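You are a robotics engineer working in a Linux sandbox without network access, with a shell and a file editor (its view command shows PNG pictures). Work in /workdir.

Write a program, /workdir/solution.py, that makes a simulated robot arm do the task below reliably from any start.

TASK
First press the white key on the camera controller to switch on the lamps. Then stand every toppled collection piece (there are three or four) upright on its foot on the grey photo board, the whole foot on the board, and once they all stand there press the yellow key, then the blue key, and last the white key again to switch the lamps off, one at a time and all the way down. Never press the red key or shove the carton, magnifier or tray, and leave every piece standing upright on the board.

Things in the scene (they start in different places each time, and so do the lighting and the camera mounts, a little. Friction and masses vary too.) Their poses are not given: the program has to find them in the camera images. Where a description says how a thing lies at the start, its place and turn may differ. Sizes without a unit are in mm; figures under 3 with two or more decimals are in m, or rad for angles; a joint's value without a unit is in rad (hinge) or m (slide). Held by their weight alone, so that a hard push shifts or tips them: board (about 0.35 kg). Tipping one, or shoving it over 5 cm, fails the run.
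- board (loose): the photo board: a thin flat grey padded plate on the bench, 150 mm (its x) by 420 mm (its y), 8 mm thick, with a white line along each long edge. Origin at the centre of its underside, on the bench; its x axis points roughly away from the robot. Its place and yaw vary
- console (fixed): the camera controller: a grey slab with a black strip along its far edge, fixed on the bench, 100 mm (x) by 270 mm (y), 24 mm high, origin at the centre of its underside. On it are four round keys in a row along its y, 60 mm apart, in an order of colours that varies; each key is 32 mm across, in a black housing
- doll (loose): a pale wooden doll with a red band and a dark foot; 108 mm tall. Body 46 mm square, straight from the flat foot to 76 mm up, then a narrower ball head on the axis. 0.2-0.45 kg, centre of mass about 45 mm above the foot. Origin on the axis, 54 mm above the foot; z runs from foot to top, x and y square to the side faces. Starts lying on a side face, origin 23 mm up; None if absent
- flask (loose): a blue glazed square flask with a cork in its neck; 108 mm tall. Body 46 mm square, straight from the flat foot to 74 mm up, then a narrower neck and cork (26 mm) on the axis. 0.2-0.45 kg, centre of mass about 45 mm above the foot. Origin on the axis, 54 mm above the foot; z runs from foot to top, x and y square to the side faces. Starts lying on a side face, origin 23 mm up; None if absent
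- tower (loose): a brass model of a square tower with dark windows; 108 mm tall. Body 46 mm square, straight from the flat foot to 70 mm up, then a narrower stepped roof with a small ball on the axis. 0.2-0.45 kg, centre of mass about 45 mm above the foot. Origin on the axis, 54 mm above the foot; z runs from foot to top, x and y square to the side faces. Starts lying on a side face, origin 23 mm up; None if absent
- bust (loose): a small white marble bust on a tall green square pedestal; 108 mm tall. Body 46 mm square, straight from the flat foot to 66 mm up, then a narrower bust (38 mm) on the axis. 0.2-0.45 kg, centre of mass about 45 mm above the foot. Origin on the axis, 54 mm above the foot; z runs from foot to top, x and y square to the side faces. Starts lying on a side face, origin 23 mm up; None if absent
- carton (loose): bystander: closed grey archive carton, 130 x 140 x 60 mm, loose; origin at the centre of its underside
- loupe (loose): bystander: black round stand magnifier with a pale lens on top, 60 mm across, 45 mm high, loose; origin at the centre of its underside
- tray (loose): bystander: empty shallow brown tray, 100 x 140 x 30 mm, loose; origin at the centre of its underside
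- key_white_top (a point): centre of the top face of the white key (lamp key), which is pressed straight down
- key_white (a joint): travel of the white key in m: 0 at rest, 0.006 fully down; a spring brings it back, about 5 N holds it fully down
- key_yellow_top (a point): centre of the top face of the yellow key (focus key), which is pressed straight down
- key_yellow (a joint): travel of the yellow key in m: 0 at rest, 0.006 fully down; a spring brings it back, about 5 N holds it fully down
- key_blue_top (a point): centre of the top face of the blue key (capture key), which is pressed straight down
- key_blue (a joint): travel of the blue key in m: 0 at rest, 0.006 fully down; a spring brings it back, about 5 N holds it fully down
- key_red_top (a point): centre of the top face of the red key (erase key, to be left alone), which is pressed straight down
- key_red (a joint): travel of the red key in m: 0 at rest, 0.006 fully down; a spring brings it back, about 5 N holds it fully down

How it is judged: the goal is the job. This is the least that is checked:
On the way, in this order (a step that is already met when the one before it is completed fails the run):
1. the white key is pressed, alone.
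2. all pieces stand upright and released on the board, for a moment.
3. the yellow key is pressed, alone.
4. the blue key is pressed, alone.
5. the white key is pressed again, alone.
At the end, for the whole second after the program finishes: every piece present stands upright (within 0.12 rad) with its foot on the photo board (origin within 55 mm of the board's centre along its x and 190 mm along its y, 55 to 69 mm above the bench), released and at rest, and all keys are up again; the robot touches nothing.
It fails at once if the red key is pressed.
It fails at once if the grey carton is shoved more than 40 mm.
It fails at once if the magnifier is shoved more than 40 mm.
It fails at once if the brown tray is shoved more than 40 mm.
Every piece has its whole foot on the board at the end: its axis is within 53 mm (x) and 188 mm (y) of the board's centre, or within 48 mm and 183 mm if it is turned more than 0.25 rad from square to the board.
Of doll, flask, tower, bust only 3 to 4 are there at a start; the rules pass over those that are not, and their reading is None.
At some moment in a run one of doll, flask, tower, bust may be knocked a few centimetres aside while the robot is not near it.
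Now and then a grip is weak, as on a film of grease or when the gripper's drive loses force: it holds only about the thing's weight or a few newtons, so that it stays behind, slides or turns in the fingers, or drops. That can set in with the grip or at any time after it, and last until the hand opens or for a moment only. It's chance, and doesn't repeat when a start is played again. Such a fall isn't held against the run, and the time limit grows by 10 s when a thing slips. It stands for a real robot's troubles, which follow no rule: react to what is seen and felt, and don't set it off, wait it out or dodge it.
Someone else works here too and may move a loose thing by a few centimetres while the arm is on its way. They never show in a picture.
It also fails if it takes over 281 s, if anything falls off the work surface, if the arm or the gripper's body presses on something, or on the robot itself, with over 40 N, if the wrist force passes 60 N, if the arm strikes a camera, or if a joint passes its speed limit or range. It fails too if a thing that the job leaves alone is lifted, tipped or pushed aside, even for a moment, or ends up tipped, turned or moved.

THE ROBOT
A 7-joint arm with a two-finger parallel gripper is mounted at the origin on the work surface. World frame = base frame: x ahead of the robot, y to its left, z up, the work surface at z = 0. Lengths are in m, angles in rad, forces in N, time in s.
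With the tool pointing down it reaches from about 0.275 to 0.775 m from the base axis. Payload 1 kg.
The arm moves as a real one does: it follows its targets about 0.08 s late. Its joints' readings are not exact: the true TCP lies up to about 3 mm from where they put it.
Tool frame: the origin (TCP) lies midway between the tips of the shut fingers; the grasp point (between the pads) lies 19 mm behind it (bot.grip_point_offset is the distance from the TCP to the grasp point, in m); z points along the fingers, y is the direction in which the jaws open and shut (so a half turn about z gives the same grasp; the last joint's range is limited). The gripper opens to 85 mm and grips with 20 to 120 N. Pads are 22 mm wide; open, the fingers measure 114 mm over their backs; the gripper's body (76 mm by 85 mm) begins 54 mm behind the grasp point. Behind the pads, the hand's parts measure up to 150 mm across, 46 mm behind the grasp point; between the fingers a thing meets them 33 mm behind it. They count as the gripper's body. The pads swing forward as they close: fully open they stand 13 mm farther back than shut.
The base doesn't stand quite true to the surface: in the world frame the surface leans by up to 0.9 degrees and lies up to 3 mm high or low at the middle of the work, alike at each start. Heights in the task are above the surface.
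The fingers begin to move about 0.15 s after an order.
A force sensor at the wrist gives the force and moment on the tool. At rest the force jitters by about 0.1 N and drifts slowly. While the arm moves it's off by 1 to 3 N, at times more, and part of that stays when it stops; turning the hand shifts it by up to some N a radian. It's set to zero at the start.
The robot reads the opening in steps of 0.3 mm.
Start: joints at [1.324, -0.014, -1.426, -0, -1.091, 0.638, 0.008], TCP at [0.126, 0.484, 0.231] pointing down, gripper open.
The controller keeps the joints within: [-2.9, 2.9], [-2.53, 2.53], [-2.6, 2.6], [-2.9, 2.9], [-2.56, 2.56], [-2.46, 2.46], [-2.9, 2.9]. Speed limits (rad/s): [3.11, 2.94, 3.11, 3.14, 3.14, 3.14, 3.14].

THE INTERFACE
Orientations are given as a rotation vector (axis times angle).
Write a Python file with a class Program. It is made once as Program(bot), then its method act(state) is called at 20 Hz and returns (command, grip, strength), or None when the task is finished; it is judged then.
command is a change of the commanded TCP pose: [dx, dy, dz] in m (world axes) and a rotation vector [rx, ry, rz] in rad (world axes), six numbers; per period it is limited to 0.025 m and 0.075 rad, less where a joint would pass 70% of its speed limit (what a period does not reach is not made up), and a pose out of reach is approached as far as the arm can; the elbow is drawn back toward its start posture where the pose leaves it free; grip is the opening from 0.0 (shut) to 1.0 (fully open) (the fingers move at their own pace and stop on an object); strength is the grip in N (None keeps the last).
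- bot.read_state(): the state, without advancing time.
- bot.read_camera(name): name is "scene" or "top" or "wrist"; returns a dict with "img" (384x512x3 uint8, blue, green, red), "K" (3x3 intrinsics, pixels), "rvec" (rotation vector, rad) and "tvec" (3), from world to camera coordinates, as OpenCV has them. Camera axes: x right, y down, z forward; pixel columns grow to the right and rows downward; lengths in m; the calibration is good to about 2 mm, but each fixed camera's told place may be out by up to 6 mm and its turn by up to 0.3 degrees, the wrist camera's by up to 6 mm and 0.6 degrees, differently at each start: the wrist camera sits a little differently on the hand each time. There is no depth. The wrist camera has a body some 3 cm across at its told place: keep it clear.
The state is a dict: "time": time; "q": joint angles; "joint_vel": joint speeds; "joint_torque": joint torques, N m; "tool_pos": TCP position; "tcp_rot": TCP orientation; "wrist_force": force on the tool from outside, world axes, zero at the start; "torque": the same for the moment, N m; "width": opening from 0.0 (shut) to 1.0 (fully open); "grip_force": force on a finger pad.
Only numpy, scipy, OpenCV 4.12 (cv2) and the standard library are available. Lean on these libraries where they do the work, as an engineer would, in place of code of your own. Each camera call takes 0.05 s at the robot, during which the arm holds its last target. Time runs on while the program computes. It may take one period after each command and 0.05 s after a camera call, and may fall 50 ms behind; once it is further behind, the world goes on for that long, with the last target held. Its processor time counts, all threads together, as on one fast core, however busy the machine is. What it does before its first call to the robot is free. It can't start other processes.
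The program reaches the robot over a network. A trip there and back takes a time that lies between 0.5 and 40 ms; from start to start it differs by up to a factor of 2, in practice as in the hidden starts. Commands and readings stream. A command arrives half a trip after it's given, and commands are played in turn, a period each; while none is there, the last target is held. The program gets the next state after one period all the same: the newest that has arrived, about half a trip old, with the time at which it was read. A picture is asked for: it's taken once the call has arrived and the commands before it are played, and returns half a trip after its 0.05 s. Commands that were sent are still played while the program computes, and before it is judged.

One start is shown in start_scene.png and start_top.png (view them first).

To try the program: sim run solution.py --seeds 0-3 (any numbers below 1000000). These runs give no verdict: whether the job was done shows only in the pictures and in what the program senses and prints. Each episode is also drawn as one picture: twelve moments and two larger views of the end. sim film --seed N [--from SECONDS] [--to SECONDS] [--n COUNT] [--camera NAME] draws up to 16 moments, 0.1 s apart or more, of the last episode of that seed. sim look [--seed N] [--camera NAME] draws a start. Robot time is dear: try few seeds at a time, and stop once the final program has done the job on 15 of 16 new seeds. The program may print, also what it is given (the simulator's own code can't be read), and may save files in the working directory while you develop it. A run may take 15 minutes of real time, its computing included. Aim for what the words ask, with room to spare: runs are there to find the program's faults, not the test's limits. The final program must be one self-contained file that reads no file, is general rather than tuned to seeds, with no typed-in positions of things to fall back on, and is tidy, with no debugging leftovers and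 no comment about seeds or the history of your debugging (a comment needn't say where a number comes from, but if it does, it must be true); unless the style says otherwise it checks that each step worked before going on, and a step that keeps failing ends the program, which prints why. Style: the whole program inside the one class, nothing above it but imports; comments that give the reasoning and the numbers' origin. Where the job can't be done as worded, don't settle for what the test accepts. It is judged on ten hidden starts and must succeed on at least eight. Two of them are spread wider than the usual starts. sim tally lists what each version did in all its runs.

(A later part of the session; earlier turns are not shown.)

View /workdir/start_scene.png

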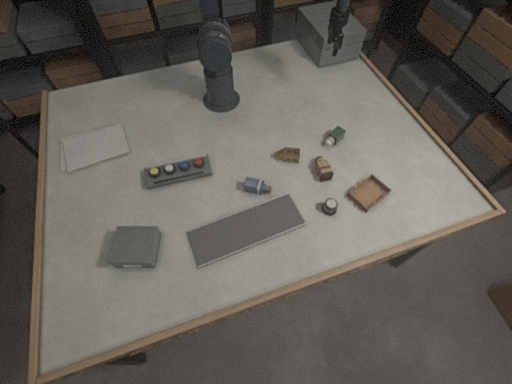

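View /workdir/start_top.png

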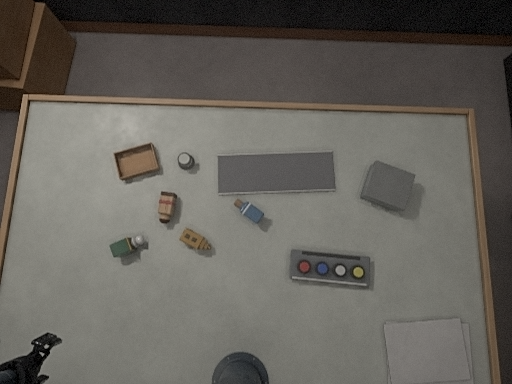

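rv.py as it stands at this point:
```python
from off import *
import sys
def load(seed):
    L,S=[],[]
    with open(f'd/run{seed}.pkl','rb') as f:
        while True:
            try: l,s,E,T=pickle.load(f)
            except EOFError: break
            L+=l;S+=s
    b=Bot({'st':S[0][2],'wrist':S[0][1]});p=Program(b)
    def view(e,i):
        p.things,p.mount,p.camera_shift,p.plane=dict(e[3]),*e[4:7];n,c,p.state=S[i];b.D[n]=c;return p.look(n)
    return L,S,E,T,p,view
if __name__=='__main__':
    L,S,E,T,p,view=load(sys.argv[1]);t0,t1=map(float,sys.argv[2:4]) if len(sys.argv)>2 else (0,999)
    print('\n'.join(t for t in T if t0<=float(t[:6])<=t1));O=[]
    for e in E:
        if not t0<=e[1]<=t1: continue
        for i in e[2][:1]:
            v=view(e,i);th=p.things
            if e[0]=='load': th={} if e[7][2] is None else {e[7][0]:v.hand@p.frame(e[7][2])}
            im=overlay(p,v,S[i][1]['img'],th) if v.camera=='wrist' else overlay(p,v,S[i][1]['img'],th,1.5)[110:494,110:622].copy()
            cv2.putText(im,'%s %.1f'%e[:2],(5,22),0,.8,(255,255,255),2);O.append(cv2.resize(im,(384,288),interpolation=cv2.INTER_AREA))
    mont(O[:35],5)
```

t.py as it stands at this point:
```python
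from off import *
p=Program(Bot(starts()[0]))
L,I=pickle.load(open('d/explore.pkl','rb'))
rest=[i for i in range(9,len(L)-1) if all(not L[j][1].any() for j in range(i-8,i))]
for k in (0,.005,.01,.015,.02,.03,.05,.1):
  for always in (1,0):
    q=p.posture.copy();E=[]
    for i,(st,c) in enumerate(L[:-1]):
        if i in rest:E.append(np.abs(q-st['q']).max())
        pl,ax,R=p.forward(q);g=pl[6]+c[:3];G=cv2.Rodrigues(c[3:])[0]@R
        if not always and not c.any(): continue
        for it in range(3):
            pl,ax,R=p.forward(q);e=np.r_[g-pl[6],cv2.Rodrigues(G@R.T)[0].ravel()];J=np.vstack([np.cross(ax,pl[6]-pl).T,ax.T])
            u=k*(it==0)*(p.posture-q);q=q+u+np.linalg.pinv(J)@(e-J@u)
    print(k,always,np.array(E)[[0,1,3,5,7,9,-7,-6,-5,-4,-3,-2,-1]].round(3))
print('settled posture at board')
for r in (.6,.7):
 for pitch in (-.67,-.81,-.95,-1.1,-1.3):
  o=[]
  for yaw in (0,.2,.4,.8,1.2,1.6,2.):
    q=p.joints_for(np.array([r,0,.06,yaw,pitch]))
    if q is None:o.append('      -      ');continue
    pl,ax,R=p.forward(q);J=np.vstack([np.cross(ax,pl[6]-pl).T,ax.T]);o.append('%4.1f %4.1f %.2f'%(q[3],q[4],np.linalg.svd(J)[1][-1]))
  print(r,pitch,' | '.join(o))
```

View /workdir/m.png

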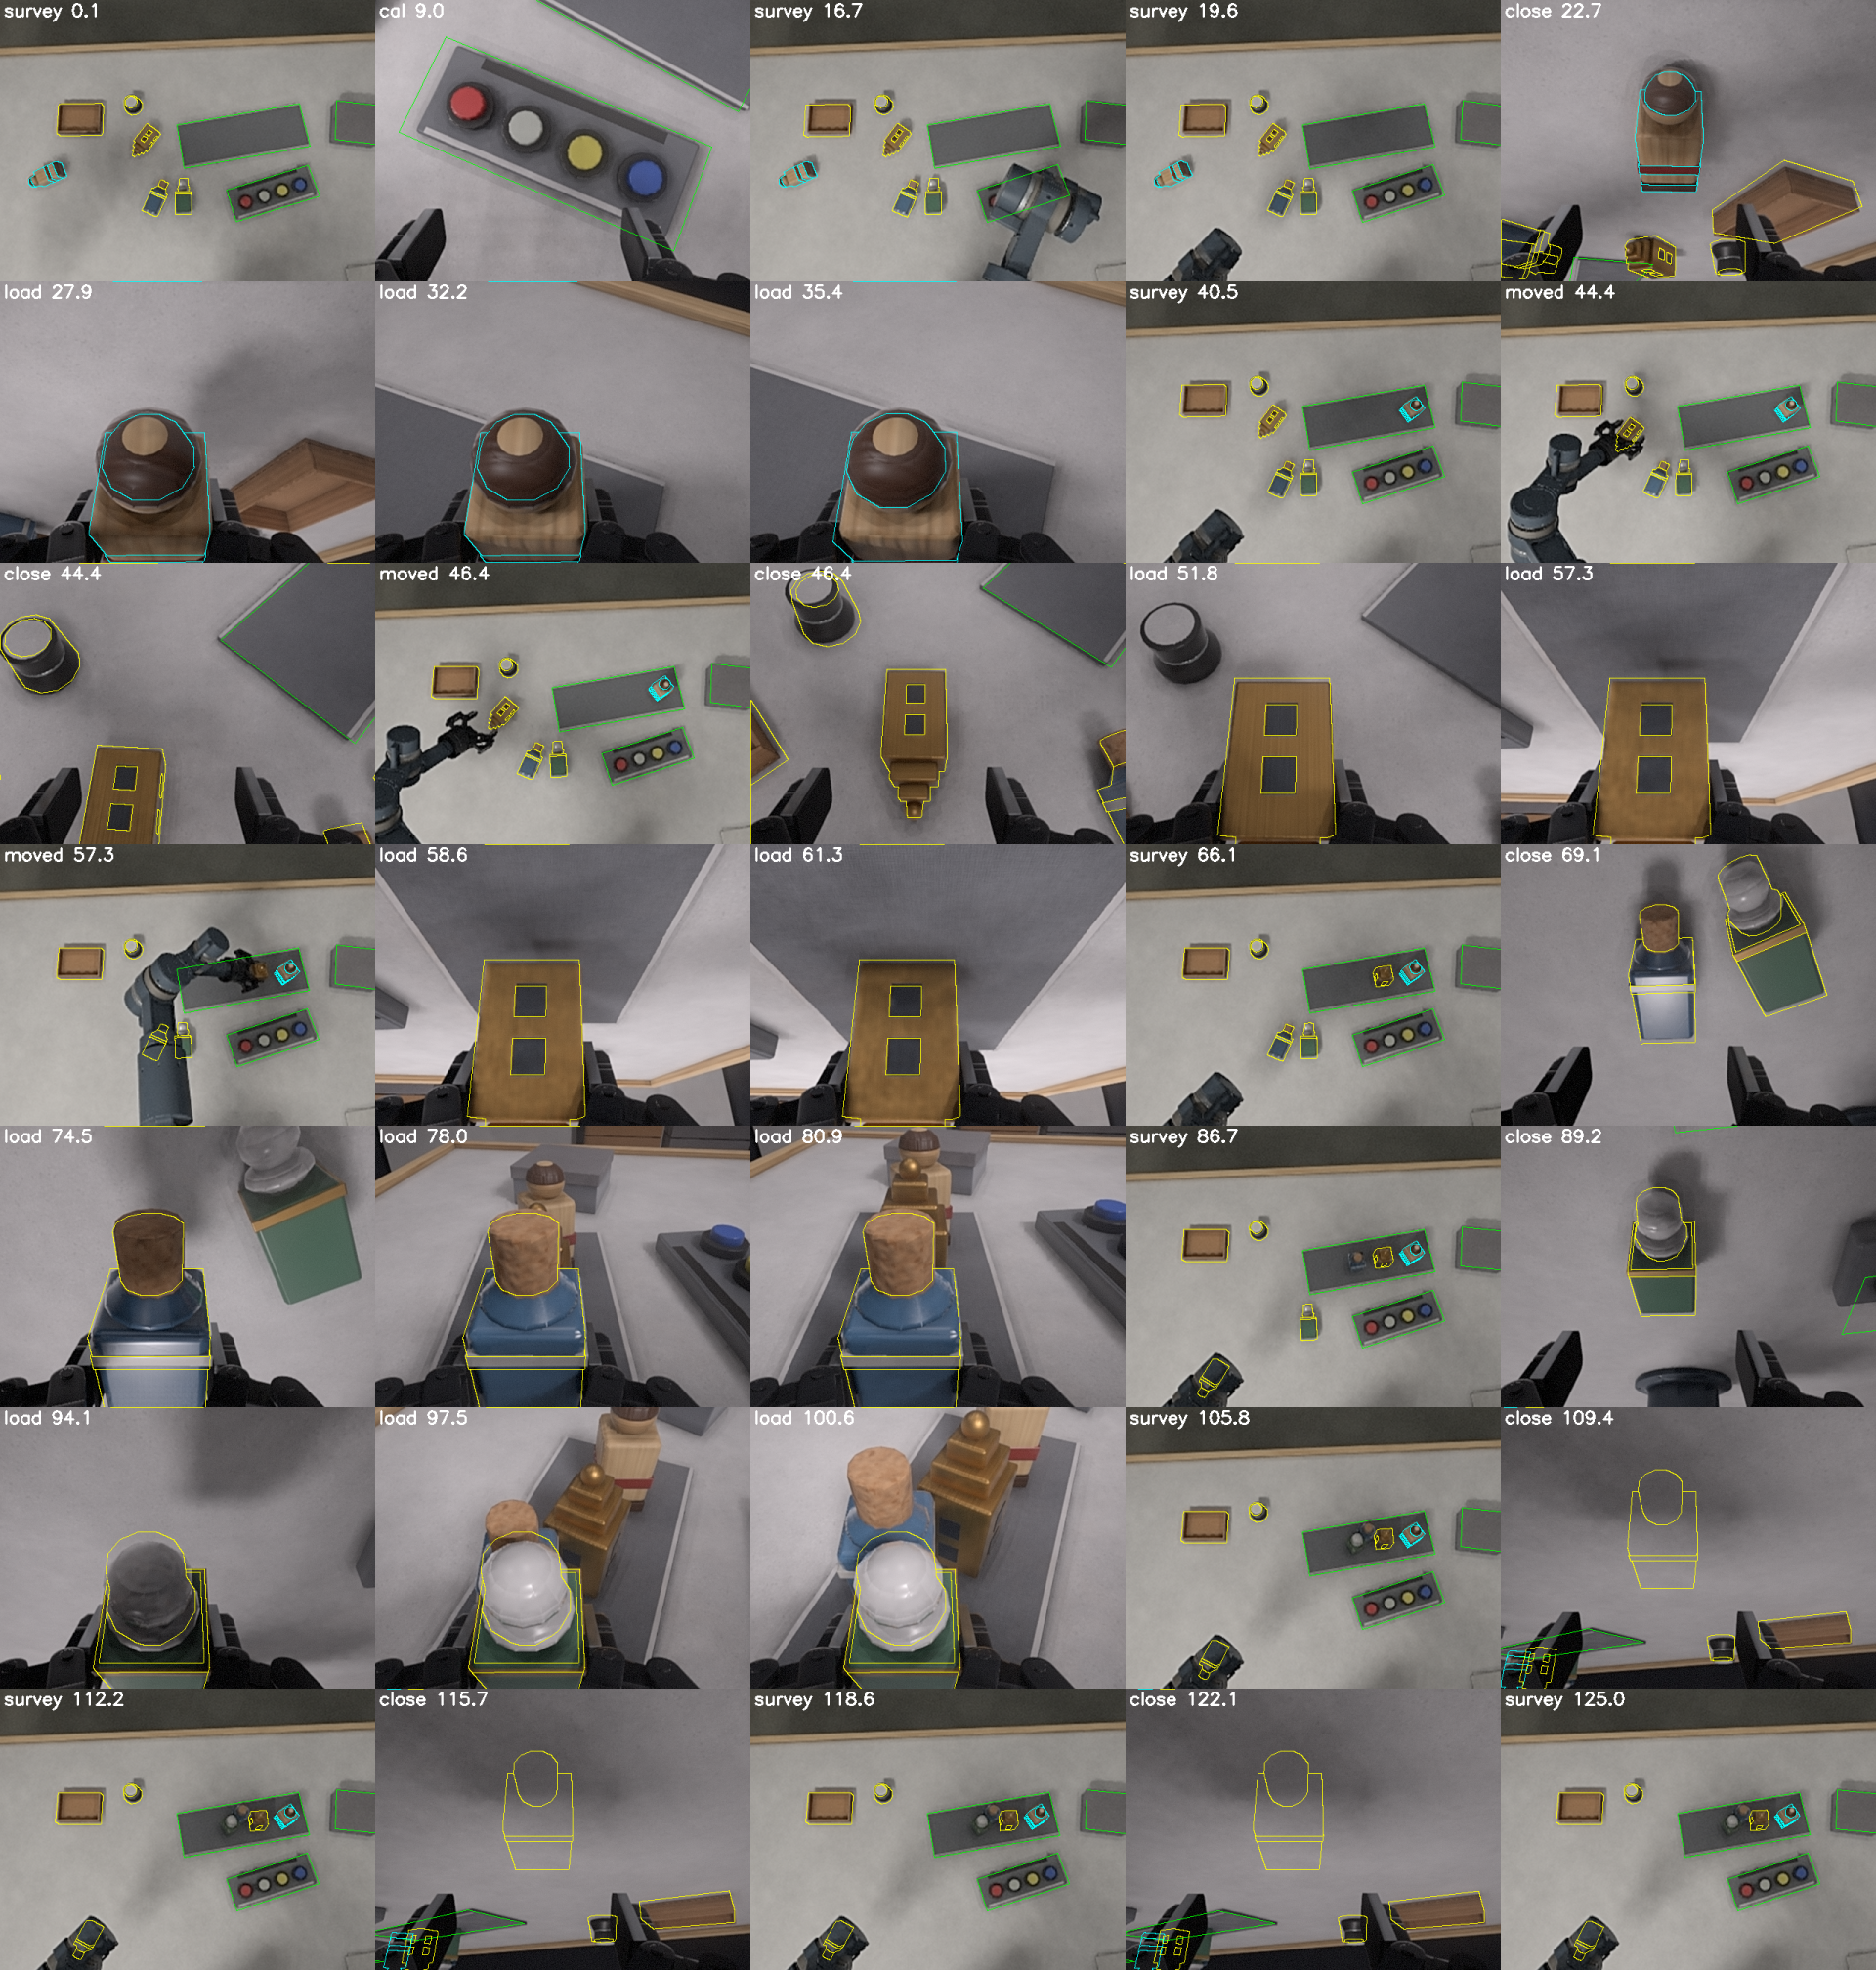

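```bash
cd /workdir; cat > t.py <<'E'
from rv import *
L,S,E,T,p,view=load(1);O=[]
for e in E:
    if e[0]=='survey' and 80<e[1]<107:
        V=[view(e,i) for i in e[2]]
        for n in p.PIECES:
            print(n,[(round(s,2),x.round(3),[round(p.scorer(n,[v],x)(x),2) for v in V]) for s,x in p.candidates(n,V,p.FIELD,3)])
        for v,i in zip(V,e[2]):
            u,w=np.int32(p.project(v,p.things['board'][:3])[0]);c=np.s_[w-45:w+30,u-60:u+60]
            s,h=cv2.cartToPolar(v.colour[...,0],v.colour[...,1],angleInDegrees=True)
            O+=[cv2.resize(x[c],None,fx=4,fy=4,interpolation=cv2.INTER_CUBIC) for x in (S[i][1]['img'],cv2.cvtColor(np.uint8(np.dstack([h/2,np.clip(s*1000,0,255),100+155*v.free])),cv2.COLOR_HSV2BGR))]
for e in E:
    if e[0] in('load','close') and e[1]<47: O.append(cv2.resize(S[e[2][0]][1]['img'],(480,300)))
mont(O,4)
E
python3 t.py
```

View /workdir/m.png

```text
doll [(0.4, array([ 0.633, -0.32 ,  0.054,  0.481,  0.   ]), [0.31, 0.37]), (0.32, array([ 0.624, -0.227,  0.054,  0.152,  0.   ]), [0.22, 0.29]), (0.06, array([ 0.976, -0.413,  0.025,  4.232,  1.571]), [0.06, -0.01])]
flask [(0.4, array([ 0.611, -0.14 ,  0.054,  0.32 ,  0.   ]), [0.19, 0.38]), (0.47, array([0.277, 0.32 , 0.023, 2.574, 1.571]), [0.48, -0.24])]
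tower [(0.44, array([ 0.624, -0.227,  0.054,  0.109,  0.   ]), [0.43, 0.36]), (0.08, array([ 0.976, -0.577,  0.025,  4.137,  1.571]), [0.09, -0.0]), (-0.32, array([ 0.633, -0.318,  0.054,  0.247,  0.   ]), [-0.31, -0.35])]
bust [(0.59, array([0.421, 0.021, 0.023, 6.305, 1.571]), [0.6, 0.25])]
doll [(0.41, array([ 0.632, -0.321,  0.054,  0.536,  0.   ]), [0.31, 0.38]), (0.36, array([ 0.624, -0.23 ,  0.054,  1.699,  0.   ]), [0.16, 0.32]), (0.33, array([ 0.625, -0.231,  0.054,  0.043,  0.   ]), [0.17, 0.31])]
flask [(0.34, array([ 0.645, -0.173,  0.054,  0.075,  0.   ]), [-0.06, 0.33]), (0.48, array([0.276, 0.319, 0.023, 2.656, 1.571]), [0.49, -0.25])]
tower [(0.37, array([ 0.624, -0.23 ,  0.054,  0.028,  0.   ]), [0.35, 0.35]), (0.08, array([ 0.976, -0.601,  0.025,  4.164,  1.571]), [0.09, -0.0]), (-0.29, array([ 0.633, -0.319,  0.054,  0.427,  0.   ]), [-0.28, -0.35])]
bust [(-0.06, array([ 0.61 , -0.139,  0.054,  1.515,  0.   ]), [-0.04, -0.17])]
<string>:852: RuntimeWarning: invalid value encountered in divide
```

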